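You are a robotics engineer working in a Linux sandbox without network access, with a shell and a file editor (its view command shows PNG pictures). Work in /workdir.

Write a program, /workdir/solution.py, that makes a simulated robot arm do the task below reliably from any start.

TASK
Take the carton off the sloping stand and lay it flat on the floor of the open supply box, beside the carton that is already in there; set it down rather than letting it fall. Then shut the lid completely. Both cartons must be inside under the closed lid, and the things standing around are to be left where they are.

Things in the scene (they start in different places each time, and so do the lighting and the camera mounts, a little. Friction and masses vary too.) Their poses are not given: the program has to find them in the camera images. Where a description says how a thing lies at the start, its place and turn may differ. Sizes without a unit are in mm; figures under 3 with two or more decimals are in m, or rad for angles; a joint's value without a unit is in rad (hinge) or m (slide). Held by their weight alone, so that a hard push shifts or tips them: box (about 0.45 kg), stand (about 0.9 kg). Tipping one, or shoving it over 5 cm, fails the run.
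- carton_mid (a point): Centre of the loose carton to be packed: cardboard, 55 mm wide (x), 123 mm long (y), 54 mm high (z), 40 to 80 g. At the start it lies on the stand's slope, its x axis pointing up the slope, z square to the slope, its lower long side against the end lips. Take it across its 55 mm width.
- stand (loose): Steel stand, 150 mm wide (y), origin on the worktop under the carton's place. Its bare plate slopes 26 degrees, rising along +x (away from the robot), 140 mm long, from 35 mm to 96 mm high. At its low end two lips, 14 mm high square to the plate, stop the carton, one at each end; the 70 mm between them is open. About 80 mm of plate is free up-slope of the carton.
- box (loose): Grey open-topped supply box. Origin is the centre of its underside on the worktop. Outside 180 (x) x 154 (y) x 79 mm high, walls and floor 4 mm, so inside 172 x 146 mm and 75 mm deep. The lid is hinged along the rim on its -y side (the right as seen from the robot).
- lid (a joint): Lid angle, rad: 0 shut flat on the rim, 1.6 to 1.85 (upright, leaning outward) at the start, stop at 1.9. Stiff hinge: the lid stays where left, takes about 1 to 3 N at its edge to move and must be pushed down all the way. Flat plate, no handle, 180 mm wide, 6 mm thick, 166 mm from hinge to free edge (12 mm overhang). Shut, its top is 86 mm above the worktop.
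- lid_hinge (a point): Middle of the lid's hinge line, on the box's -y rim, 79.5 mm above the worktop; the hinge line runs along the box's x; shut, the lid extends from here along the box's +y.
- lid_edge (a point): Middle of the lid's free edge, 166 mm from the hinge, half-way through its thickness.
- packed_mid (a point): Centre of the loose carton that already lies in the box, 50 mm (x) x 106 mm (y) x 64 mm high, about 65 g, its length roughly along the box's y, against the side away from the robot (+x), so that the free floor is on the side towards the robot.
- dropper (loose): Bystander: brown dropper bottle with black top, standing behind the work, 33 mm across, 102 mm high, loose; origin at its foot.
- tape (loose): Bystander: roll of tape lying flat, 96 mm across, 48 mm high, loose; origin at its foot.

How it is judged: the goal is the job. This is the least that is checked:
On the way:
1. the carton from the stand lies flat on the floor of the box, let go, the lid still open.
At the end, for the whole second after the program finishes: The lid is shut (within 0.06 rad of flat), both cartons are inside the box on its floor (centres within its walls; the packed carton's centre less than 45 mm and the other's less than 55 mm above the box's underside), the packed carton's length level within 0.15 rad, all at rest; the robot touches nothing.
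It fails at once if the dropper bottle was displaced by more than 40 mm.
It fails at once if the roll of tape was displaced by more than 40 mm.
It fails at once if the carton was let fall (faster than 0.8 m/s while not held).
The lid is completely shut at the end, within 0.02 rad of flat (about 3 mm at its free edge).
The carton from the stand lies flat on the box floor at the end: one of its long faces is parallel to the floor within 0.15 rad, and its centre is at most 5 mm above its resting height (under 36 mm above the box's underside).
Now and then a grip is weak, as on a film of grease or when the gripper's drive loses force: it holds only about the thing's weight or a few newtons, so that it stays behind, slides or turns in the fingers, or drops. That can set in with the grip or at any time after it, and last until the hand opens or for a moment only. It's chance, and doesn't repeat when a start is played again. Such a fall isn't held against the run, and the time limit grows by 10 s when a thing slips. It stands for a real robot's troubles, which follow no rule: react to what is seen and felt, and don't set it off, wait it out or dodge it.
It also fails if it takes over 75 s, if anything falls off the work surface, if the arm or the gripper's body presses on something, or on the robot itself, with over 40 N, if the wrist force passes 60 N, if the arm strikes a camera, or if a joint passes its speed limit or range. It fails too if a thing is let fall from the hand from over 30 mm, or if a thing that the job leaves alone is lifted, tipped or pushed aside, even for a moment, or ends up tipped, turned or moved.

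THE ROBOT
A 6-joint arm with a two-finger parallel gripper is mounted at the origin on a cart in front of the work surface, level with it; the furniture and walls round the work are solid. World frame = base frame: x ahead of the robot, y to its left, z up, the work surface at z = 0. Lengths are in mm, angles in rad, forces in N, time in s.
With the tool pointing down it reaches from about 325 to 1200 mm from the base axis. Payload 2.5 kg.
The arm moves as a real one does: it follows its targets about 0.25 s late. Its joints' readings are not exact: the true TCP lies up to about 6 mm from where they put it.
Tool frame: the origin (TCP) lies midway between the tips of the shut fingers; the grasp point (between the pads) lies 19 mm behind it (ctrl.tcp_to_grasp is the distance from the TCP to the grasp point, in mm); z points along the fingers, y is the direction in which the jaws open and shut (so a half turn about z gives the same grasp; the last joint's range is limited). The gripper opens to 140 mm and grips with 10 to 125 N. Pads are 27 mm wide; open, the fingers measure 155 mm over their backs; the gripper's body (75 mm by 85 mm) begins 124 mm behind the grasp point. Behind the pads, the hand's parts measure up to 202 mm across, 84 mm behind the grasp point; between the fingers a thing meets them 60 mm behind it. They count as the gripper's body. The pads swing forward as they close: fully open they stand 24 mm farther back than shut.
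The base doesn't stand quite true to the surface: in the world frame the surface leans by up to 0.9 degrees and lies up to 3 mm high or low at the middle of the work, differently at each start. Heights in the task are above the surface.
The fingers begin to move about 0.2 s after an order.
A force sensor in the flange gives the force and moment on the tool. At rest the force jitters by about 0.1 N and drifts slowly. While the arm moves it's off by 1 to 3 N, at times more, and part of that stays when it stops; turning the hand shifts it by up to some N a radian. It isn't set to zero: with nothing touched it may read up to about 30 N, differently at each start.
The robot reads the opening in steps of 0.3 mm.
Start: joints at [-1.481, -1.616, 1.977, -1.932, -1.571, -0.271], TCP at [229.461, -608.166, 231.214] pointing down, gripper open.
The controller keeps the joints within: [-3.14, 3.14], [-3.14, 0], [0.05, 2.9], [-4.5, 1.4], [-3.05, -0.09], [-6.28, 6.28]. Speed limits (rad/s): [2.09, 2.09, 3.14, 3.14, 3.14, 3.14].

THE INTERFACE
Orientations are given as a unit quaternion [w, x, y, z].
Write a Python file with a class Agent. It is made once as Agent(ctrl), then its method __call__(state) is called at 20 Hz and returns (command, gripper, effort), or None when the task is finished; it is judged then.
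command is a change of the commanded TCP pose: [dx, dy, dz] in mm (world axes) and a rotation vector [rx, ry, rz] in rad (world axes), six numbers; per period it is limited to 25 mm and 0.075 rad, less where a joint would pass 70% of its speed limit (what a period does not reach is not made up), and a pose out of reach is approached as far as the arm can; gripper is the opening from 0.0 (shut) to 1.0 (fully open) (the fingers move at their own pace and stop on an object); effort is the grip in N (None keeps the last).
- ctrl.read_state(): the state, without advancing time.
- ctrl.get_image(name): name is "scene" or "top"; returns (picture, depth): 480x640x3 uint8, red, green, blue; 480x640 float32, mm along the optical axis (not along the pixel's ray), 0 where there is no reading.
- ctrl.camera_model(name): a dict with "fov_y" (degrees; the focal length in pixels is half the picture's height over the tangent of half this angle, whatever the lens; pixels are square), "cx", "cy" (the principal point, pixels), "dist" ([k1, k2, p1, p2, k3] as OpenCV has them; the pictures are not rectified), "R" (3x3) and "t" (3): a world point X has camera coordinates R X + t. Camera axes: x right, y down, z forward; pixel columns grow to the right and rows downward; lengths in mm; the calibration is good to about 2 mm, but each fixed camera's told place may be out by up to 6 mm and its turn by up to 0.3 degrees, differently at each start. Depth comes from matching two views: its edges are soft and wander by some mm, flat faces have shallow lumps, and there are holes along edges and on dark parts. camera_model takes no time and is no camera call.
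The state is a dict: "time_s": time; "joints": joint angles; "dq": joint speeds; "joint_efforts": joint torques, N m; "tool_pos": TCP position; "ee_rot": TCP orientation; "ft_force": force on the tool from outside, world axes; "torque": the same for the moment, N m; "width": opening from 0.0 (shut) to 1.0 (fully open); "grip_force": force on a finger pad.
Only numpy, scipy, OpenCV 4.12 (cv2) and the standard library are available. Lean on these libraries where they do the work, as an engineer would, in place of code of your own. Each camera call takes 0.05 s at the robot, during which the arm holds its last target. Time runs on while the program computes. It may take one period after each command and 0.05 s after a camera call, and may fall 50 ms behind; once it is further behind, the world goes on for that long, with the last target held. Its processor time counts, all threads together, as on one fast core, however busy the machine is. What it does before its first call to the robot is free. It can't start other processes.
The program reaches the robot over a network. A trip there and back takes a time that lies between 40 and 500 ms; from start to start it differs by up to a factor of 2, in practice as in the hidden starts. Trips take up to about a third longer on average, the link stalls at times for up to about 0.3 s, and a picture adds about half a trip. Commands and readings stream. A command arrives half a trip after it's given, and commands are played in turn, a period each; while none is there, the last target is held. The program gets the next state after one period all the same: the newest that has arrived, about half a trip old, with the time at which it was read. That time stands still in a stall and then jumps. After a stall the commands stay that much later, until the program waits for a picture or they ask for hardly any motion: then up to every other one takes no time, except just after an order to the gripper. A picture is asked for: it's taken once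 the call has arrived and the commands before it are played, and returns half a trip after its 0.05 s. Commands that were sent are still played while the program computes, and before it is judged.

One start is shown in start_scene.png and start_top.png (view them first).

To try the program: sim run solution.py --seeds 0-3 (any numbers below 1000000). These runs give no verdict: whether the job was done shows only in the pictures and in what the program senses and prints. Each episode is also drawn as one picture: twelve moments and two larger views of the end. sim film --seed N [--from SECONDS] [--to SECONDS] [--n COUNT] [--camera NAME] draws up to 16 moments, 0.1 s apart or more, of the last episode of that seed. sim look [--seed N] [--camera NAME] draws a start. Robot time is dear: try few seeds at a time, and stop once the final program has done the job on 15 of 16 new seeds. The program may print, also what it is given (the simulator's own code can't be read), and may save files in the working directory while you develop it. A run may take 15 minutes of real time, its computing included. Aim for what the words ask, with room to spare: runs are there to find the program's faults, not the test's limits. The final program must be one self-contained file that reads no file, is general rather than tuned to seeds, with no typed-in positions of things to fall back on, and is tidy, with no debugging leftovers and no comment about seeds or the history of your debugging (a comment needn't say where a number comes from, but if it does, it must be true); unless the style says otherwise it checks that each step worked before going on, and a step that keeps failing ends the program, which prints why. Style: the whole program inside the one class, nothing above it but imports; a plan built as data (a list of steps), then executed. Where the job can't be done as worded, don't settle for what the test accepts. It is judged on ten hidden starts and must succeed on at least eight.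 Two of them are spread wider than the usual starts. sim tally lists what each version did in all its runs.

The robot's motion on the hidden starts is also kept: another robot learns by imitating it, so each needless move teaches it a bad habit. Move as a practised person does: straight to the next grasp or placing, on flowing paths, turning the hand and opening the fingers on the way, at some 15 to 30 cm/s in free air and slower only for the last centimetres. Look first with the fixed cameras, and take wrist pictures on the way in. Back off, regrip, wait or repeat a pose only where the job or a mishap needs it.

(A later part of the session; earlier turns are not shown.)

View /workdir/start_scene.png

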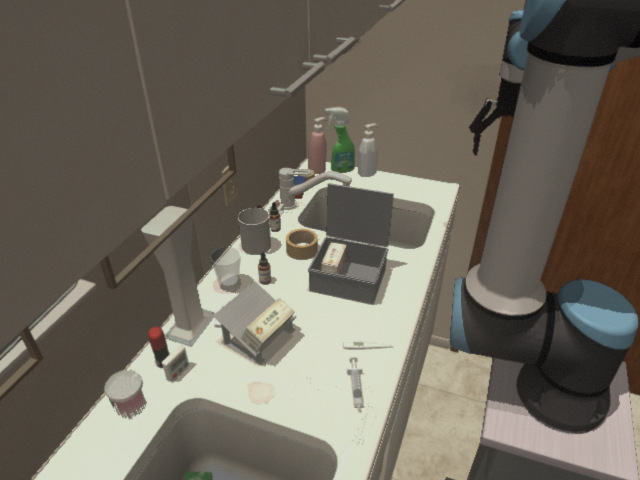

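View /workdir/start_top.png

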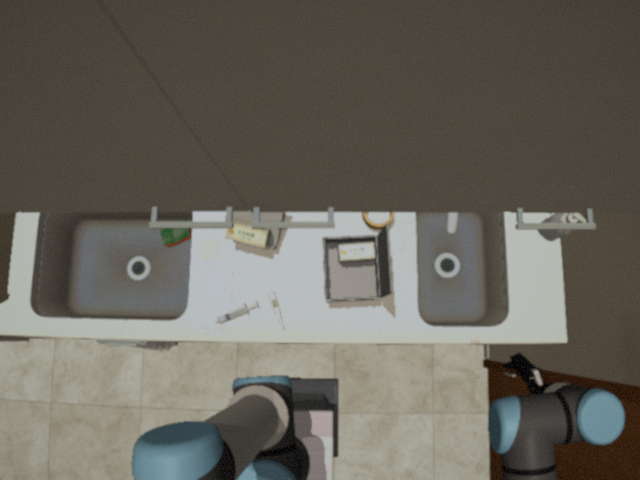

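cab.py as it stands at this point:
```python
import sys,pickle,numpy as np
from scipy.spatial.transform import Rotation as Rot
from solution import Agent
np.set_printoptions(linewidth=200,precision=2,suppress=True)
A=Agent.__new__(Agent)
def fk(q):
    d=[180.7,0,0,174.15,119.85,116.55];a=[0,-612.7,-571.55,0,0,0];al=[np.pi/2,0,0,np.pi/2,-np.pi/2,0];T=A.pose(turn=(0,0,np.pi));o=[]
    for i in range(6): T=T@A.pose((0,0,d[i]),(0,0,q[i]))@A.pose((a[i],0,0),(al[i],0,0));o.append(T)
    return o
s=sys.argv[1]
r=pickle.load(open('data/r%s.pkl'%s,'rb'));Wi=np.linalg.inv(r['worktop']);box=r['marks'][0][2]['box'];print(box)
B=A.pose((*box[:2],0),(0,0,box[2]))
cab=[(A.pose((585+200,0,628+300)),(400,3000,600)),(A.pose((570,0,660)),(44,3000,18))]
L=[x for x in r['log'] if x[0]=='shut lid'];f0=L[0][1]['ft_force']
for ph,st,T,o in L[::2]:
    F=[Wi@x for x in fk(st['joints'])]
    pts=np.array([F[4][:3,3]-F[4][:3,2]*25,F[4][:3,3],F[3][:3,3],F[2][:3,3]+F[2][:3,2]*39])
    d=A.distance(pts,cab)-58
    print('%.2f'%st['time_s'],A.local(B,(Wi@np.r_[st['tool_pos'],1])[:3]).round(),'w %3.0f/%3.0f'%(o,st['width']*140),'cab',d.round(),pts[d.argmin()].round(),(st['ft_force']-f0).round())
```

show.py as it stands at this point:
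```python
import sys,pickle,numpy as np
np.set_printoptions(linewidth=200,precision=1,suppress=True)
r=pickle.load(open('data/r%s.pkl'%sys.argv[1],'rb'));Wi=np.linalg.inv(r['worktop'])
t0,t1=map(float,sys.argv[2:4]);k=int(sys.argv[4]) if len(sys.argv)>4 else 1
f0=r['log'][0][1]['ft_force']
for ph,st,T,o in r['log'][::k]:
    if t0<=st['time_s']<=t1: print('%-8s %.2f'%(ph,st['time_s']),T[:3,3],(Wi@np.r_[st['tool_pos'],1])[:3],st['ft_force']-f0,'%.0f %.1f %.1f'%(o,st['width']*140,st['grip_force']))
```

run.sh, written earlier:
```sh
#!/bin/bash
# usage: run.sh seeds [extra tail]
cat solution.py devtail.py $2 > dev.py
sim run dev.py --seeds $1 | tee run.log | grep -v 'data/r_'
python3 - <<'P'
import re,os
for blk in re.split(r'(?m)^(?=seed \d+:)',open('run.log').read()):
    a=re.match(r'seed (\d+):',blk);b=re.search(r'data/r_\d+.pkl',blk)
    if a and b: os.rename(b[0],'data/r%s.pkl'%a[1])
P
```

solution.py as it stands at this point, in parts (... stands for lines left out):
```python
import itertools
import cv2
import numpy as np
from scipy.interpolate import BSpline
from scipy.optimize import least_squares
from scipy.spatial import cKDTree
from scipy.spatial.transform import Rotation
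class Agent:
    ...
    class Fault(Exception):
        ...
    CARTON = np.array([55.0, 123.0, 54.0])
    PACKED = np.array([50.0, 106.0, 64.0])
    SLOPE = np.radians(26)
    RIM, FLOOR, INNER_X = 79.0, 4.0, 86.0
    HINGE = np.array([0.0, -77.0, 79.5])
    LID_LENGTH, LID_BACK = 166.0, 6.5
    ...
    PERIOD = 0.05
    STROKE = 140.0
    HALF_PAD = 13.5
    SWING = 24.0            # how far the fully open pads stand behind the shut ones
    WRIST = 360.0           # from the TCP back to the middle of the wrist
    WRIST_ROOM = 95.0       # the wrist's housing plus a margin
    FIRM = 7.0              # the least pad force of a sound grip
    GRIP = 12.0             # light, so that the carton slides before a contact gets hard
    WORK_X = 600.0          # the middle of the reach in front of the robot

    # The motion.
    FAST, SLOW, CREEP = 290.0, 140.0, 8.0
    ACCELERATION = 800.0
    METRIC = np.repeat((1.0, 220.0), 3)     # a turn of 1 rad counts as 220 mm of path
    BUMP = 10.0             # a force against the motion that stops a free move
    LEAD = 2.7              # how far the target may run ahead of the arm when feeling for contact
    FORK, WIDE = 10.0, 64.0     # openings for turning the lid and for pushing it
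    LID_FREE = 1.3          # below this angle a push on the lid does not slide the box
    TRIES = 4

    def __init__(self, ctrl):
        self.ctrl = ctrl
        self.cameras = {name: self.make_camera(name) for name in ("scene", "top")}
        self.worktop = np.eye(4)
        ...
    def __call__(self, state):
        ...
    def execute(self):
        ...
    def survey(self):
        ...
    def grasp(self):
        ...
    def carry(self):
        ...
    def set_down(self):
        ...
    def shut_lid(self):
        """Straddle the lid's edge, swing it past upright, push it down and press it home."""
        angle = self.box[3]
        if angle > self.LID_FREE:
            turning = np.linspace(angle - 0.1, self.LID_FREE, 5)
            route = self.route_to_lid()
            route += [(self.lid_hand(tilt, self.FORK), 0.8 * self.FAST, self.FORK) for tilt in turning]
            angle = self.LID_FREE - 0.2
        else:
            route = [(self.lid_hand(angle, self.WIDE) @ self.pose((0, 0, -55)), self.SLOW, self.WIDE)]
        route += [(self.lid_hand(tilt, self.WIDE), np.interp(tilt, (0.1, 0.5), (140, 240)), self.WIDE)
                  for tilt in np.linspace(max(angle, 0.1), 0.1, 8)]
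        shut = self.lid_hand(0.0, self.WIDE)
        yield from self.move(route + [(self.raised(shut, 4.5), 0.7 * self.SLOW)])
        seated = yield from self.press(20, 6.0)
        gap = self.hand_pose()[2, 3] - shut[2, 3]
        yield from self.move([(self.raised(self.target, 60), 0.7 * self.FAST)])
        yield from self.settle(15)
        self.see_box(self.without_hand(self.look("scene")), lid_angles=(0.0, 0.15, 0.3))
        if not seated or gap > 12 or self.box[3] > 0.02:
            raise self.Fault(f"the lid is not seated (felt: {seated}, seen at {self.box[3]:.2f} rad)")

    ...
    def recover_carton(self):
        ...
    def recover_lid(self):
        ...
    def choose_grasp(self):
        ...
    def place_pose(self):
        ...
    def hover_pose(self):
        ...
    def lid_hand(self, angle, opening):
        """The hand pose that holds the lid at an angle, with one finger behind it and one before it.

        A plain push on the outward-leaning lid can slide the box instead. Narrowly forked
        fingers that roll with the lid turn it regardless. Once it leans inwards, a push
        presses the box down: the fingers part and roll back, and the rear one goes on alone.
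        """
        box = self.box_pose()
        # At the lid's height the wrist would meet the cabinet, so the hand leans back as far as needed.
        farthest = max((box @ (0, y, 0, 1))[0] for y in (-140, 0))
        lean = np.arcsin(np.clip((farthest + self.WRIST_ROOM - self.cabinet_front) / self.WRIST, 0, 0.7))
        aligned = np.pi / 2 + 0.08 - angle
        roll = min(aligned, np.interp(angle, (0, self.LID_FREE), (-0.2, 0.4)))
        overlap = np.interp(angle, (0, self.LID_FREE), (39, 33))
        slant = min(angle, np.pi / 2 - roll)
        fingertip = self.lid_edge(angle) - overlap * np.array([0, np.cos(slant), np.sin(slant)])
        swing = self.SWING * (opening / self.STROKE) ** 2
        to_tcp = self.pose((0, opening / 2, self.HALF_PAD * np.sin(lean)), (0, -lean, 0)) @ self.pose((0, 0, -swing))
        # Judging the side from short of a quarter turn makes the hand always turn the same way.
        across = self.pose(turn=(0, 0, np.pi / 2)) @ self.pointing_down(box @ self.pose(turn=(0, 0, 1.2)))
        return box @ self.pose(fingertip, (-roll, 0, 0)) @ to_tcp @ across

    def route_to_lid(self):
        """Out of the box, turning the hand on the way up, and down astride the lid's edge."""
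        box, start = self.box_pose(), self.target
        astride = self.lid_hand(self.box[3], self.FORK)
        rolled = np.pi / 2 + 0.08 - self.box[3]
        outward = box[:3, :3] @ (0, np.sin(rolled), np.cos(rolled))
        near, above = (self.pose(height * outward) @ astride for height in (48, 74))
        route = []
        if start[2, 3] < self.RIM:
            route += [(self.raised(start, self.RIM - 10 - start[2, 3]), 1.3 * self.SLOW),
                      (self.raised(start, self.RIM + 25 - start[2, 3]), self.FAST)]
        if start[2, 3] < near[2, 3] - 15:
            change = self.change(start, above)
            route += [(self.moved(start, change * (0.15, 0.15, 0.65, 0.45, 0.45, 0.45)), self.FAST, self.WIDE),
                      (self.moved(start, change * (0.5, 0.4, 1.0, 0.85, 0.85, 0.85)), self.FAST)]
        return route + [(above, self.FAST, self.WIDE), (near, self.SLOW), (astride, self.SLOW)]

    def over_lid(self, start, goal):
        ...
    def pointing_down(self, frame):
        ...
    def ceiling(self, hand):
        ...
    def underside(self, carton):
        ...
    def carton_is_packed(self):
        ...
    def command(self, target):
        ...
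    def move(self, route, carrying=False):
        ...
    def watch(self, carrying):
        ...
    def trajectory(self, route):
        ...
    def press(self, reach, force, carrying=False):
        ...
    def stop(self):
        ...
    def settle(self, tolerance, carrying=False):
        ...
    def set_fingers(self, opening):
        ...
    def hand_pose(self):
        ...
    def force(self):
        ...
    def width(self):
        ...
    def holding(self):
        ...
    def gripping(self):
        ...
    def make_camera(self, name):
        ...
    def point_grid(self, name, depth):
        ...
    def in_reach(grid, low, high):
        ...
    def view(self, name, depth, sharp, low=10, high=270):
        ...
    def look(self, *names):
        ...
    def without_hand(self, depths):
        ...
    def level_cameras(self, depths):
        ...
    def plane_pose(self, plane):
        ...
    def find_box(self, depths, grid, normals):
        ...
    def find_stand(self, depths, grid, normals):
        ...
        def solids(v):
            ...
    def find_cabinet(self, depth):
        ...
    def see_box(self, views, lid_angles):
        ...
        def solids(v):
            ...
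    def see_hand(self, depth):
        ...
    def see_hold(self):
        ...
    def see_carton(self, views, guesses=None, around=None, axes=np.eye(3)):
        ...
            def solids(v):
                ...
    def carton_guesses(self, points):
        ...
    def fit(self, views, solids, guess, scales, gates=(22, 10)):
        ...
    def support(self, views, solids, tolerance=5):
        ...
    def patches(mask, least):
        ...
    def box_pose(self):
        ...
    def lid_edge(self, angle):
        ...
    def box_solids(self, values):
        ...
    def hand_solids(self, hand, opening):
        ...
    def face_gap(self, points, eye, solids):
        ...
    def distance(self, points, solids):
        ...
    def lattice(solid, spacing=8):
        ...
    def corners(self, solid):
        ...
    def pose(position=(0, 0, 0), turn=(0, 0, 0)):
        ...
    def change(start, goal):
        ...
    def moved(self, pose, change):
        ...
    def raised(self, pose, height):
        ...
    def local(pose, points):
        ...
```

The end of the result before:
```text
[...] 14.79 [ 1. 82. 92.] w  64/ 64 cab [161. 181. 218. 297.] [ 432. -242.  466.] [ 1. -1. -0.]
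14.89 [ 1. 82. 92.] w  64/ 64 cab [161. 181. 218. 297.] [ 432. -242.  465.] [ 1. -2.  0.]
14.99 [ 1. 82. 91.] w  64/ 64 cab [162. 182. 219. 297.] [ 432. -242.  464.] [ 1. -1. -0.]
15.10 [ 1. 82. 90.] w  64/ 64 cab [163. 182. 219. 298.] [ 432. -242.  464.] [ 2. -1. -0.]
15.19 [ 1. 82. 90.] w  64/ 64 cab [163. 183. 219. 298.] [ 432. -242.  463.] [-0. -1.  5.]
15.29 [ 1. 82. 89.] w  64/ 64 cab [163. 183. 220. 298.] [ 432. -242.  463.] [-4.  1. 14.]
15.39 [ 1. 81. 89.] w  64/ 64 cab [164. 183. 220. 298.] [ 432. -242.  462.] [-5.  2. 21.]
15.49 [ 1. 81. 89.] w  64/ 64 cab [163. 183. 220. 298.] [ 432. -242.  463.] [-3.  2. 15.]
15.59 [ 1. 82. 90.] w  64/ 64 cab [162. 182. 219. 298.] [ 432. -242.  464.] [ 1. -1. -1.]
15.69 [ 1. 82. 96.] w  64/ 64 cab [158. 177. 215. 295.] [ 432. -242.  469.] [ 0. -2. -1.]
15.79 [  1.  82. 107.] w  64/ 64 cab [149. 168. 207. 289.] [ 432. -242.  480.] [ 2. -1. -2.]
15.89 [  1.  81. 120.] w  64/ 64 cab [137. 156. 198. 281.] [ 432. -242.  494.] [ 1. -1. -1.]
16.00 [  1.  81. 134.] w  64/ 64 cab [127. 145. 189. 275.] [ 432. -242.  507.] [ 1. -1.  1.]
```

```bash
cd /workdir && python3 - <<'E'
from ed import *
sub("self.raised(shut, 4.5)","self.raised(shut, 6)")
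sub("(astride, self.SLOW)]","(astride, self.SLOW, self.FORK)]")
sub("route += [(self.lid_hand(tilt, self.FORK), 0.8 * self.FAST, self.FORK) for tilt in turning]","route += [(self.lid_hand(tilt, self.FORK), 0.8 * self.FAST) for tilt in turning]")
E
cat ed.py; cat > offl.py <<'E'
import numpy as np,itertools
from solution import Agent
A=Agent.__new__(Agent)
cab=[(A.pose((585+200,0,628+300)),(400,3000,600)),(A.pose((570,0,660)),(44,3000,18))]
A.cabinet_front=552;A.cabinet_bottom=630
for x in (450,520,580,620,680):
  row=[]
  for yaw,ang in itertools.product((-.3,0,.3),(1.6,1.85)):
    A.box=np.array([x,-240,yaw,ang,54,0.]);A.target=A.pose(turn=(np.pi,0,0))@A.pose(turn=(0,0,np.pi/2));A.hold=A.pose((0,0,-11))@A.pose(turn=(0,0,np.pi/2))@A.pose(turn=(np.pi,0,0))
    A.target=A.place_pose();s=A.target
    route=A.route_to_lid();n=len(route)
    route+=[(A.lid_hand(t,A.FORK),200) for t in np.linspace(ang-.1,1.3,5)]
    sol=A.box_solids(A.box);lid=A.lattice(sol[4],5);walls=np.vstack([A.lattice(q,4) for q in sol[:4]+sol[5:]])
    c=l=w=1e9;T=0
    for ch,p in A.trajectory(route):
        h=A.moved(s,ch);pts=np.array([h[:3,3]-h[:3,2]*d for d in (360,385)])
        c=min(c,A.distance(pts,cab).min()-58)
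        if p<n-.5:
            T+=.05;hs=A.hand_solids(h,66);l=min(l,A.distance(lid,hs).min())
            if h[2,3]>60:w=min(w,A.distance(walls,hs).min())
    row.append('c%3.0f l%3.0f w%3.0f t%.1f'%(c,l,w,T))
  print(x,' | '.join(row))
E
python3 offl.py
```

```text
def sub(a,b,f='solution.py'):
    s=open(f).read(); assert s.count(a)==1,(s.count(a),a); open(f,'w').write(s.replace(a,b))
def between(a,b,new,f='solution.py'):
    s=open(f).read(); i=s.index(a); j=s.index(b,i); open(f,'w').write(s[:i]+new+s[j:])
450 c 50 l 15 w 13 t2.4 | c 50 l 28 w 13 t2.5 | c 40 l 15 w 13 t2.4 | c 40 l 28 w 13 t2.5 | c 55 l 15 w 13 t2.4 | c 15 l 28 w 13 t2.5
520 c 33 l 16 w 13 t2.4 | c 49 l 28 w 13 t2.5 | c 34 l 16 w 13 t2.4 | c 38 l 28 w 13 t2.5 | c 54 l 15 w 13 t2.4 | c 19 l 28 w 13 t2.5
580 c 14 l 16 w 13 t2.4 | c 48 l 28 w 13 t2.5 | c 22 l 16 w 13 t2.4 | c 42 l 28 w 13 t2.5 | c 49 l 16 w 13 t2.5 | c 28 l 28 w 13 t2.5
620 c  7 l 17 w 13 t2.5 | c 37 l 28 w 13 t2.5 | c 16 l 17 w 13 t2.5 | c 35 l 28 w 13 t2.5 | c 43 l 16 w 13 t2.5 | c 41 l 28 w 13 t2.5
680 c  6 l 17 w 13 t2.5 | c 25 l 28 w 13 t2.5 | c 16 l 17 w 13 t2.5 | c 28 l 28 w 13 t2.5 | c 31 l 17 w 13 t2.5 | c 36 l 28 w 13 t2.6
```

```bash
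cd /workdir && cp solution.py v3.py && try(){ cp v3.py solution.py; python3 - "$@" <<'E'
import sys
from ed import *
sub("(0.15, 0.15, 0.65, 0.45, 0.45, 0.45)",sys.argv[1]);sub("(0.5, 0.4, 1.0, 0.85, 0.85, 0.85)",sys.argv[2]);sub("(-140, 0)",sys.argv[3])
E
echo "$@"; python3 offl.py; }
try "(0.15, 0.15, 0.6, 0.6, 0.6, 0.6)" "(0.5, 0.4, 1.0, 0.95, 0.95, 0.95)" "(-200, 0)"
try "(0.1, 0.1, 0.55, 0.6, 0.6, 0.6)" "(0.5, 0.4, 1.0, 1, 1, 1)" "(-200, 0)"
try "(0.15, 0.15, 0.6, 0.4, 0.7, 0.45)" "(0.5, 0.4, 1.0, 0.85, 1, 0.85)" "(-200, 0)"
try "(0.15, 0.15, 0.6, 0.7, 0.7, 0.45)" "(0.5, 0.4, 1.0, 1, 1, 0.9)" "(-200, 0)"
```

```text
(0.15, 0.15, 0.6, 0.6, 0.6, 0.6) (0.5, 0.4, 1.0, 0.95, 0.95, 0.95) (-200, 0)
450 c 50 l 13 w 13 t2.5 | c 50 l 28 w 13 t2.6 | c 40 l 13 w 13 t2.5 | c 40 l 28 w 13 t2.6 | c 72 l 12 w 13 t2.5 | c 33 l 28 w 13 t2.6
520 c 44 l 14 w 13 t2.5 | c 49 l 28 w 13 t2.6 | c 35 l 14 w 13 t2.5 | c 38 l 28 w 13 t2.6 | c 72 l 14 w 13 t2.5 | c 38 l 28 w 13 t2.6
580 c 36 l 15 w 13 t2.5 | c 61 l 28 w 13 t2.6 | c 38 l 15 w 13 t2.5 | c 43 l 28 w 13 t2.6 | c 77 l 14 w 13 t2.6 | c 50 l 28 w 13 t2.6
620 c 35 l 14 w 13 t2.6 | c 60 l 28 w 13 t2.6 | c 43 l 14 w 13 t2.6 | c 49 l 28 w 13 t2.6 | c 66 l 14 w 13 t2.6 | c 65 l 28 w 13 t2.6
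680 c 40 l 16 w 13 t2.6 | c 51 l 28 w 13 t2.6 | c 46 l 16 w 13 t2.6 | c 53 l 28 w 13 t2.6 | c 55 l 15 w 13 t2.6 | c 58 l 28 w 13 t2.6
(0.1, 0.1, 0.55, 0.6, 0.6, 0.6) (0.5, 0.4, 1.0, 1, 1, 1) (-200, 0)
450 c 50 l 13 w 13 t2.6 | c 50 l 28 w 13 t2.6 | c 40 l 13 w 13 t2.6 | c 40 l 28 w 13 t2.6 | c 72 l 13 w 13 t2.6 | c 33 l 28 w 13 t2.6
520 c 47 l 14 w 13 t2.6 | c 49 l 28 w 13 t2.6 | c 35 l 14 w 13 t2.6 | c 38 l 28 w 13 t2.6 | c 72 l 14 w 13 t2.6 | c 38 l 28 w 13 t2.6
580 c 43 l 14 w 13 t2.6 | c 61 l 28 w 13 t2.6 | c 38 l 15 w 13 t2.6 | c 43 l 28 w 13 t2.6 | c 77 l 14 w 13 t2.6 | c 50 l 28 w 13 t2.7
620 c 44 l 15 w 13 t2.6 | c 66 l 28 w 13 t2.7 | c 44 l 15 w 13 t2.6 | c 50 l 28 w 13 t2.7 | c 71 l 15 w 13 t2.7 | c 66 l 28 w 13 t2.7
680 c 50 l 16 w 13 t2.7 | c 59 l 28 w 13 t2.7 | c 55 l 16 w 13 t2.7 | c 61 l 28 w 13 t2.7 | c 62 l 16 w 13 t2.7 | c 64 l 28 w 13 t2.7
(0.15, 0.15, 0.6, 0.4, 0.7, 0.45) (0.5, 0.4, 1.0, 0.85, 1, 0.85) (-200, 0)
450 c 50 l 13 w 13 t2.4 | c 50 l 28 w 13 t2.5 | c 40 l 13 w 13 t2.4 | c 40 l 28 w 13 t2.5 | c 72 l 12 w 13 t2.4 | c 33 l 28 w 13 t2.5
520 c 36 l 14 w 13 t2.4 | c 49 l 28 w 13 t2.5 | c 35 l 13 w 13 t2.4 | c 38 l 28 w 13 t2.5 | c 72 l 13 w 13 t2.4 | c 38 l 28 w 13 t2.5
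580 c 24 l 14 w 13 t2.4 | c 61 l 28 w 13 t2.5 | c 37 l 14 w 13 t2.4 | c 43 l 28 w 13 t2.5 | c 77 l 14 w 13 t2.5 | c 50 l 28 w 13 t2.5
620 c 20 l 14 w 13 t2.5 | c 62 l 28 w 13 t2.5 | c 39 l 15 w 13 t2.5 | c 51 l 28 w 13 t2.5 | c 69 l 14 w 13 t2.5 | c 67 l 28 w 13 t2.6
680 c 25 l 15 w 13 t2.5 | c 51 l 28 w 13 t2.6 | c 44 l 14 w 13 t2.5 | c 57 l 28 w 13 t2.6 | c 58 l 14 w 13 t2.6 | c 63 l 28 w 13 t2.6
(0.15, 0.15, 0.6, 0.7, 0.7, 0.45) (0.5, 0.4, 1.0, 1, 1, 0.9) (-200, 0)
450 c 50 l 13 w 13 t2.4 | c 50 l 28 w 13 t2.5 | c 40 l 13 w 13 t2.4 | c 40 l 28 w 13 t2.5 | c 72 l 13 w 13 t2.4 | c 33 l 28 w 13 t2.5
520 c 45 l 14 w 13 t2.5 | c 49 l 28 w 13 t2.5 | c 35 l 14 w 13 t2.5 | c 38 l 28 w 13 t2.5 | c 72 l 14 w 13 t2.5 | c 38 l 28 w 13 t2.5
580 c 41 l 15 w 13 t2.5 | c 61 l 28 w 13 t2.5 | c 38 l 15 w 13 t2.5 | c 43 l 28 w 13 t2.5 | c 78 l 14 w 13 t2.5 | c 50 l 28 w 13 t2.6
620 c 44 l 15 w 13 t2.5 | c 64 l 28 w 13 t2.6 | c 44 l 15 w 13 t2.5 | c 51 l 28 w 13 t2.6 | c 70 l 15 w 13 t2.6 | c 66 l 28 w 13 t2.6
680 c 49 l 16 w 13 t2.6 | c 57 l 28 w 13 t2.6 | c 53 l 16 w 13 t2.6 | c 59 l 28 w 13 t2.6 | c 61 l 15 w 13 t2.6 | c 64 l 28 w 13 t2.6
```

```bash
cd /workdir && try(){ cp v3.py solution.py; python3 - "$@" <<'E'
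import sys
from ed import *
sub("(0.15, 0.15, 0.65, 0.45, 0.45, 0.45)",sys.argv[1]);sub("(0.5, 0.4, 1.0, 0.85, 0.85, 0.85)",sys.argv[2]);sub("(-140, 0)",sys.argv[3])
E
echo "$@"; python3 offl.py; }
try "(0.15, 0, 0.6, 0.7, 0.7, 0.45)" "(0.5, 0.3, 1, 1, 1, 0.9)" "(-200, 0)"
try "(0.15, 0, 0.6, 0.7, 0.7, 0.45)" "(0.5, 0.2, 1, 1, 1, 0.9)" "(-200, 0)"
```

```text
(0.15, 0, 0.6, 0.7, 0.7, 0.45) (0.5, 0.3, 1, 1, 1, 0.9) (-200, 0)
450 c 50 l 22 w 13 t2.5 | c 50 l 28 w 13 t2.5 | c 40 l 22 w 13 t2.4 | c 40 l 28 w 13 t2.5 | c 72 l 20 w 13 t2.5 | c 33 l 28 w 13 t2.5
520 c 45 l 23 w 13 t2.5 | c 49 l 28 w 13 t2.5 | c 35 l 23 w 13 t2.5 | c 38 l 28 w 13 t2.5 | c 72 l 21 w 13 t2.5 | c 38 l 28 w 13 t2.6
580 c 41 l 24 w 13 t2.5 | c 61 l 28 w 13 t2.6 | c 38 l 24 w 13 t2.5 | c 43 l 28 w 13 t2.6 | c 78 l 22 w 13 t2.5 | c 50 l 28 w 13 t2.6
620 c 44 l 25 w 13 t2.5 | c 64 l 28 w 13 t2.6 | c 44 l 24 w 13 t2.5 | c 51 l 28 w 13 t2.6 | c 70 l 22 w 13 t2.6 | c 66 l 28 w 13 t2.6
680 c 49 l 25 w 13 t2.6 | c 57 l 28 w 13 t2.6 | c 53 l 25 w 13 t2.6 | c 59 l 28 w 13 t2.6 | c 61 l 23 w 13 t2.6 | c 64 l 28 w 13 t2.7
(0.15, 0, 0.6, 0.7, 0.7, 0.45) (0.5, 0.2, 1, 1, 1, 0.9) (-200, 0)
450 c 50 l 27 w 13 t2.5 | c 50 l 28 w 13 t2.6 | c 40 l 27 w 13 t2.5 | c 40 l 28 w 13 t2.6 | c 72 l 24 w 13 t2.5 | c 33 l 28 w 13 t2.6
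520 c 45 l 28 w 13 t2.5 | c 49 l 28 w 13 t2.6 | c 35 l 28 w 13 t2.5 | c 38 l 28 w 13 t2.6 | c 72 l 25 w 13 t2.5 | c 38 l 28 w 13 t2.6
580 c 41 l 28 w 13 t2.5 | c 61 l 28 w 13 t2.6 | c 38 l 28 w 13 t2.5 | c 43 l 28 w 13 t2.6 | c 78 l 26 w 13 t2.5 | c 50 l 28 w 13 t2.6
620 c 44 l 28 w 13 t2.5 | c 64 l 28 w 13 t2.6 | c 44 l 28 w 13 t2.5 | c 51 l 28 w 13 t2.6 | c 70 l 26 w 13 t2.6 | c 66 l 28 w 13 t2.6
680 c 49 l 28 w 13 t2.6 | c 58 l 28 w 13 t2.7 | c 53 l 28 w 13 t2.6 | c 59 l 28 w 13 t2.7 | c 61 l 26 w 13 t2.6 | c 64 l 28 w 13 t2.7
```

```bash
cd /workdir && python3 - <<'E'
from ed import *
sub("aligned = np.pi / 2 + 0.08 - angle\n        roll = min(aligned, np.interp","roll = min(self.UNROLLED - angle, np.interp")
sub("rolled = np.pi / 2 + 0.08 - self.box[3]","rolled = self.UNROLLED - self.box[3]")
sub("""    LID_FREE = 1.3 ""","""    UNROLLED = 1.65         # the lid angle at which the forked hand stands upright
    LID_FREE = 1.3 """)
sub("""    FORK, WIDE = 10.0, 64.0     # openings""","""    FORK, WIDE = 10, 64     # openings""")
E
awk 'length>120' solution.py; python3 -m pyflakes solution.py 2>/dev/null; for c in $(grep -oP '^    [A-Z_, ]+(?= =)' solution.py | tr ',' ' '); do n=$(grep -c "self\.$c\b" solution.py); [ $n = 0 ] && echo unused $c; done
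./run.sh 1008,1007,3; python3 chk.py 1008 1007 3
```

```text
seed 1008: ran (21.53 s, 0.26 s of it while the program computed)
  peaks (forces smoothed over 0.04 s; joint_speed as a share of its limit): {'wrist_N': 55.21, 'joint_speed': 0.4}
  printed:
    13.2 s, step 'shut lid': the hand met something (11 N)
    20.0 s: carton packed, lid shut (seen at -0.006 rad).
seed 1007: ran (18.56 s, 0.24 s of it while the program computed)
  peaks (forces smoothed over 0.04 s; joint_speed as a share of its limit): {'wrist_N': 40.75, 'joint_speed': 0.41}
  printed:
    16.9 s: carton packed, lid shut (seen at -0.000 rad).
seed 3: ran (18.67 s, 0.27 s of it while the program computed)
  peaks (forces smoothed over 0.04 s; joint_speed as a share of its limit): {'wrist_N': 30.23, 'joint_speed': 0.42}
  printed:
    17.2 s: carton packed, lid shut (seen at 0.001 rad).
seed 3 drawn, picture: /workdir/pics/film_75_3.png
seed 1007 drawn, picture: /workdir/pics/film_75_1007.png
seed 1008 drawn, picture: /workdir/pics/film_75_1008.png
3 run
1008 {'cab': 30, 'lid_sur': 182, 'lid_gra': 47, 'lid_car': 78, 'rim': 22, 'lid_set': 53, 'lid_over': 25, 'lid_rem': -3} peak {'survey': 1, 'grasp': 3, 'carry': 3, 'set down': 27, 'shut lid': 59, 'remedy': 41}
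   box [ 468.9 -290.3] moved [1.5 8.5] 0.001 lid 1.82 -> -0.006 hold [ -0.9  -3.2 -14.2] lidz -0.1 [('survey', 0.4), ('grasp', 4.6), ('carry', 7.0), ('set down', 9.5), ('shut lid', 13.2), ('remedy', 15.1), ('shut lid', 20.0)]
   placed [-28.3   2.9  33.4] tilt 0.04 0.08 floor tcp 20.2 pred 16.8
1007 {'cab': 53, 'lid_sur': 343, 'lid_gra': 75, 'lid_car': 78, 'rim': 23, 'lid_set': 54, 'lid_over': 25} peak {'survey': 1, 'grasp': 4, 'carry': 4, 'set down': 47, 'shut lid': 19}
   box [ 633.1 -182.3] moved [0. 0.] 0.000 lid 1.81 -> -0.000 hold [ -0.7  -1.  -14.4] lidz -6.0 [('survey', 0.4), ('grasp', 4.8), ('carry', 6.8), ('set down', 8.6), ('shut lid', 16.9)]
   placed [-23.4   1.4  34.8] tilt 0.01 0.01 floor tcp 24.8 pred 16.6
3 {'cab': 54, 'lid_sur': 317, 'lid_gra': 37, 'lid_car': 78, 'rim': 24, 'lid_set': 56, 'lid_over': 24} peak {'survey': 2, 'grasp': 3, 'carry': 3, 'set down': 32, 'shut lid': 23}
   box [ 526.1 -149.5] moved [0. 0.] 0.000 lid 1.84 -> 0.001 hold [  0.5  -4.3 -14.8] lidz -6.1 [('survey', 0.4), ('grasp', 4.7), ('carry', 6.7), ('set down', 9.2), ('shut lid', 17.2)]
   placed [-28.7   1.6  33.3] tilt 0.02 0.03 floor tcp 20.0 pred 16.2
```

```bash
cd /workdir && python3 cab.py 1008 | sed -n 20,45p; python3 show.py 1008 12.2 13.8; python3 show.py 1007 7.6 8.9
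```

```bash
cd /workdir && sim film --seed 1008 --from 12.3 --to 13.8 --n 16
```

```text
11.28 [-31. -12. 217.] w  64/ 64 cab [100. 108. 160. 273.] [ 399. -337.  597.] [-1.  1.  1.]
11.38 [-29. -17. 232.] w  64/ 64 cab [ 95. 101. 154. 269.] [ 400. -347.  612.] [-2.  2.  1.]
11.48 [-27. -24. 247.] w  64/ 64 cab [ 91.  95. 148. 265.] [ 401. -358.  626.] [-2.  2.  0.]
11.58 [-24. -35. 260.] w  64/ 64 cab [ 88.  90. 143. 262.] [ 403. -373.  639.] [-2.  2.  2.]
11.68 [-20. -51. 270.] w  64/ 64 cab [ 85.  86. 139. 258.] [ 405. -392.  649.] [-3.  1.  1.]
11.78 [-14. -70. 275.] w  64/ 64 cab [ 83.  83. 135. 256.] [ 409. -410.  629.] [-2.  1.  2.]
11.88 [ -9. -90. 276.] w  64/ 64 cab [ 82.  81. 132. 253.] [ 410. -431.  631.] [-2.  0.  0.]
11.98 [  -5. -105.  275.] w  64/ 64 cab [ 81.  81. 130. 252.] [ 411. -447.  629.] [-3. -0.  2.]
12.08 [  -2. -114.  269.] w  10/ 64 cab [ 80.  81. 128. 251.] [ 410. -461.  648.] [-2. -1.  2.]
12.18 [  -1. -118.  260.] w  10/ 64 cab [ 80.  82. 129. 251.] [ 411. -465.  638.] [-3.  1.  1.]
12.28 [  -0. -119.  248.] w  10/ 64 cab [ 81.  85. 130. 251.] [ 412. -466.  627.] [-2.  0.  1.]
12.38 [  -0. -118.  235.] w  10/ 52 cab [ 82.  89. 132. 252.] [ 413. -464.  614.] [-3. -1.  0.]
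12.48 [  -0. -115.  223.] w  10/ 27 cab [ 84.  92. 134. 252.] [ 415. -457.  603.] [-3.  0.  1.]
12.58 [  -0. -110.  216.] w  10/ 10 cab [ 82.  92. 135. 251.] [ 419. -442.  598.] [-3. -2.  1.]
12.68 [   0. -103.  213.] w  10/ 10 cab [ 76.  87. 135. 248.] [ 426. -417.  596.] [-3. -3.  1.]
12.78 [  1. -95. 213.] w  10/ 10 cab [ 67.  79. 133. 242.] [ 435. -385.  597.] [-8. -5. 24.]
12.88 [  1. -86. 214.] w  10/ 10 cab [ 58.  71. 131. 236.] [ 445. -348.  598.] [-14.  -4.  37.]
12.98 [  2. -76. 214.] w  10/ 10 cab [ 50.  65. 131. 230.] [ 455. -310.  595.] [-15.   2.  51.]
13.08 [  2. -66. 214.] w  10/ 10 cab [ 46.  62. 132. 225.] [ 464. -273.  590.] [-17.   6.  56.]
14.73 [  0. -68. 272.] w  64/ 64 cab [ 34.  37. 110. 216.] [ 456. -301.  652.] [-2.  0.  0.]
15.23 [  0. -68. 273.] w  64/ 64 cab [ 34.  37. 110. 216.] [ 456. -301.  654.] [-3. -0. -0.]
15.33 [  0. -68. 274.] w  64/ 64 cab [ 34.  37. 110. 216.] [ 456. -301.  654.] [-3. -0. -0.]
15.43 [  0. -66. 274.] w  64/ 64 cab [ 34.  36. 109. 216.] [ 456. -298.  655.] [-3. -1. -1.]
15.53 [  0. -62. 276.] w  64/ 64 cab [ 33.  35. 109. 215.] [ 457. -291.  656.] [-3. -1.  0.]
15.63 [ -0. -56. 276.] w  64/ 64 cab [ 31.  33. 109. 213.] [ 459. -281.  655.] [-2.  0.  1.]
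15.73 [ -0. -53. 272.] w  10/ 64 cab [ 30.  34. 110. 213.] [ 460. -274.  651.] [-4.  0.  1.]
shut lid 12.23 [ 441.9 -396.6  209.1] [ 439.  -405.2  253.9] [-0.7 -0.8  0.8] 10 63.9 0.0
shut lid 12.28 [ 442.6 -393.6  209.1] [ 439.2 -405.2  247.7] [-1.  -0.2  0.4] 10 63.9 0.0
shut lid 12.33 [ 443.6 -389.8  209.9] [ 439.5 -404.9  241.4] [-1.2 -1.1  1. ] 10 63.1 0.0
shut lid 12.38 [ 444.8 -385.1  210.8] [ 439.8 -404.2  234.9] [-1.8 -1.  -0.1] 10 52.1 0.0
shut lid 12.43 [ 446.1 -379.8  211.5] [ 440.2 -403.   228.8] [-1.9 -0.6 -0.2] 10 39.5 0.0
shut lid 12.48 [ 447.5 -374.5  212. ] [ 440.6 -401.3  223.5] [-1.6 -0.4  0.2] 10 27.1 0.0
shut lid 12.53 [ 448.8 -369.2  212.3] [ 441.1 -399.3  219.3] [-3.  -5.1  0.6] 10 14.7 0.4
shut lid 12.58 [ 450.2 -363.9  212.4] [ 441.8 -396.9  216.4] [-2.1 -2.8  0.7] 10 10.1 0.9
shut lid 12.63 [ 451.5 -358.5  212.2] [ 442.6 -393.9  214.5] [-2.3 -3.5  0.7] 10 10.1 0.9
shut lid 12.68 [ 452.9 -353.2  211.8] [ 443.5 -390.2  213.2] [-2.3 -3.5  1. ] 10 10.1 0.9
shut lid 12.73 [ 454.2 -348.   211.2] [ 444.6 -386.1  212.5] [-3.2 -3.1  8.9] 10 10.1 5.8
shut lid 12.78 [ 455.3 -343.7  210.6] [ 446.  -382.4  212.7] [-7.5 -5.6 23.7] 10 10.1 11.9
shut lid 12.83 [ 456.2 -340.2  209.9] [ 447.6 -378.5  213.4] [-11.3  -5.3  35.1] 10 10.1 15.7
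shut lid 12.88 [ 457.3 -335.7  208.5] [ 449.  -374.   213.8] [-12.8  -4.7  36.8] 10 10.1 18.4
shut lid 12.93 [ 459.1 -328.8  205.9] [ 450.5 -369.3  214. ] [-14.   -1.7  42.7] 10 10.1 21.5
shut lid 12.98 [ 457.3 -337.8  207.9] [ 451.9 -364.6  214.1] [-14.5   1.1  50.6] 10 10.1 24.7
shut lid 13.03 [ 455.5 -346.7  210. ] [ 453.4 -359.9  214.1] [-15.2   3.5  49.5] 10 10.1 25.7
shut lid 13.08 [ 453.7 -355.6  212.1] [ 454.7 -355.3  214. ] [-16.    5.5  56.1] 10 10.4 27.2
shut lid 13.13 [ 451.9 -364.6  214.1] [ 456.1 -350.5  213.5] [-12.5   6.9  50.4] 10 10.1 24.8
remedy   13.18 [ 451.9 -364.6  214.1] [ 457.2 -346.   212.5] [-3.7  7.6 39.5] 64 10.1 20.5
remedy   13.23 [ 451.9 -364.6  214.1] [ 457.8 -343.7  211.8] [ 0.6  6.1 30.8] 64 10.1 16.7
remedy   13.28 [ 451.9 -364.6  214.1] [ 457.6 -344.1  211.6] [ 0.1  6.3 28. ] 64 10.1 14.6
remedy   13.33 [ 451.9 -364.6  214.1] [ 457.  -346.8  211.8] [ 0.8  2.9 20.7] 64 10.1 11.9
remedy   13.38 [ 451.9 -364.6  214.1] [ 456.1 -350.5  212. ] [ 1.5  0.7 11.7] 64 10.1 9.1
remedy   13.43 [ 451.9 -364.6  214.1] [ 455.  -353.9  212.1] [-1.  -0.3  4.2] 64 10.1 5.9
remedy   13.48 [ 451.9 -364.6  214.1] [ 454.  -356.7  212.2] [-2.1 -0.7 -1.4] 64 10.9 0.0
remedy   13.53 [ 451.9 -364.6  214.1] [ 453.3 -358.9  212.5] [-2.7 -0.6  1.2] 64 22.2 0.7
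remedy   13.58 [ 451.9 -364.6  214.1] [ 452.8 -360.6  212.8] [-2.9 -1.5 -0.7] 64 34.6 0.0
remedy   13.63 [ 451.9 -364.6  214.1] [ 452.5 -361.8  213.2] [-1.6 -1.4 -0.2] 64 46.9 0.0
remedy   13.68 [ 451.9 -364.6  214.1] [ 452.3 -362.7  213.5] [-2.5 -0.6  0.4] 64 59.6 0.0
remedy   13.73 [ 451.9 -364.4  215.1] [ 452.2 -363.3  213.7] [-1.5 -0.6 -0.1] 64 63.9 0.0
remedy   13.78 [ 452.  -364.   218.1] [ 452.1 -363.7  213.8] [-1.7 -1.1 -0.3] 64 63.9 0.0
set down 7.60 [ 603.2 -178.3   21.6] [ 603.5 -178.4   56.5] [-1.3  0.8 -0.9] 0 54.7 15.7
set down 7.66 [ 603.2 -178.3   21.6] [ 603.5 -178.4   49.6] [-0.2  0.  -0.8] 0 54.7 15.7
set down 7.70 [ 603.2 -178.3   21.6] [ 603.5 -178.4   44.8] [-0.6  1.2 -1.2] 0 54.7 15.7
set down 7.75 [ 603.2 -178.3   21.6] [ 603.4 -178.4   39.5] [ 0.3  1.1 -0.2] 0 54.7 15.7
set down 7.80 [ 603.2 -178.3   21.6] [ 603.3 -178.3   34.9] [-0.1  0.5 -0.9] 0 54.7 15.7
set down 7.86 [ 603.2 -178.3   21.6] [ 603.2 -178.2   30.6] [-0.6  1.  -1.6] 0 54.7 15.7
set down 7.91 [ 603.2 -178.3   21.6] [ 603.2 -178.2   27.9] [ 0.3  0.9 -0.9] 0 54.7 15.7
set down 7.96 [ 603.2 -178.3   21.6] [ 603.1 -178.2   26. ] [ 0.6  0.6 -1. ] 0 54.7 15.7
set down 8.00 [ 603.1 -178.2   24.8] [ 603.1 -178.2   24.8] [-1.4  3.8 18.2] 0 54.7 17.5
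set down 8.06 [ 603.1 -178.2   24.8] [ 603.7 -178.5   24.4] [-10.5   7.6  35.1] 66 54.7 18.8
set down 8.10 [ 603.1 -178.2   24.8] [ 604.  -178.7   24.3] [-14.3   9.3  39.1] 66 54.7 19.2
set down 8.15 [ 603.1 -178.2   24.8] [ 604.2 -178.9   24.1] [-15.1   9.8  42.6] 66 54.7 19.6
set down 8.21 [ 603.1 -178.2   24.8] [ 604.3 -178.9   24.2] [-8.1  5.4 26.6] 66 54.7 18.2
set down 8.25 [ 603.1 -178.2   24.8] [ 604.2 -178.8   24.3] [-1.2  1.7 12.3] 66 54.7 17.0
set down 8.31 [ 603.1 -178.2   24.8] [ 604.  -178.7   24.4] [ 1.8 -0.2  3.5] 66 54.7 16.3
set down 8.36 [ 603.1 -178.2   24.8] [ 603.7 -178.5   24.3] [-0.3  1.  -0.5] 66 58.8 0.0
shut lid 8.41 [ 603.1 -178.2   26.2] [ 603.3 -178.3   24.3] [-0.3  1.2  0.2] 66 65.7 0.0
shut lid 8.62 [ 603.1 -178.2   28.8] [ 603.2 -178.2   24.7] [-0.2  0.9  0.3] 66 66.0 0.0
shut lid 8.67 [ 603.1 -178.2   33.8] [ 603.2 -178.2   24.7] [-0.3  0.8  0.4] 66 66.0 0.0
shut lid 8.72 [ 603.1 -178.2   40.7] [ 603.2 -178.2   24.8] [-0.3  0.5  0.3] 66 66.0 0.0
shut lid 8.77 [ 603.1 -178.2   49.5] [ 603.1 -178.2   24.9] [-0.2  0.8 -0. ] 66 66.0 0.0
shut lid 8.82 [ 603.1 -178.2   59. ] [ 603.1 -178.1   25.5] [-0.5  0.6 -0.6] 66 66.0 0.0
shut lid 8.87 [ 603.1 -178.2   68.8] [ 603.  -178.1   26.6] [-0.5  0.6 -0.8] 66 66.0 0.0
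```

```text
picture: /workdir/pics/part_3_1008.png
```

View /workdir/pics/part_3_1008.png

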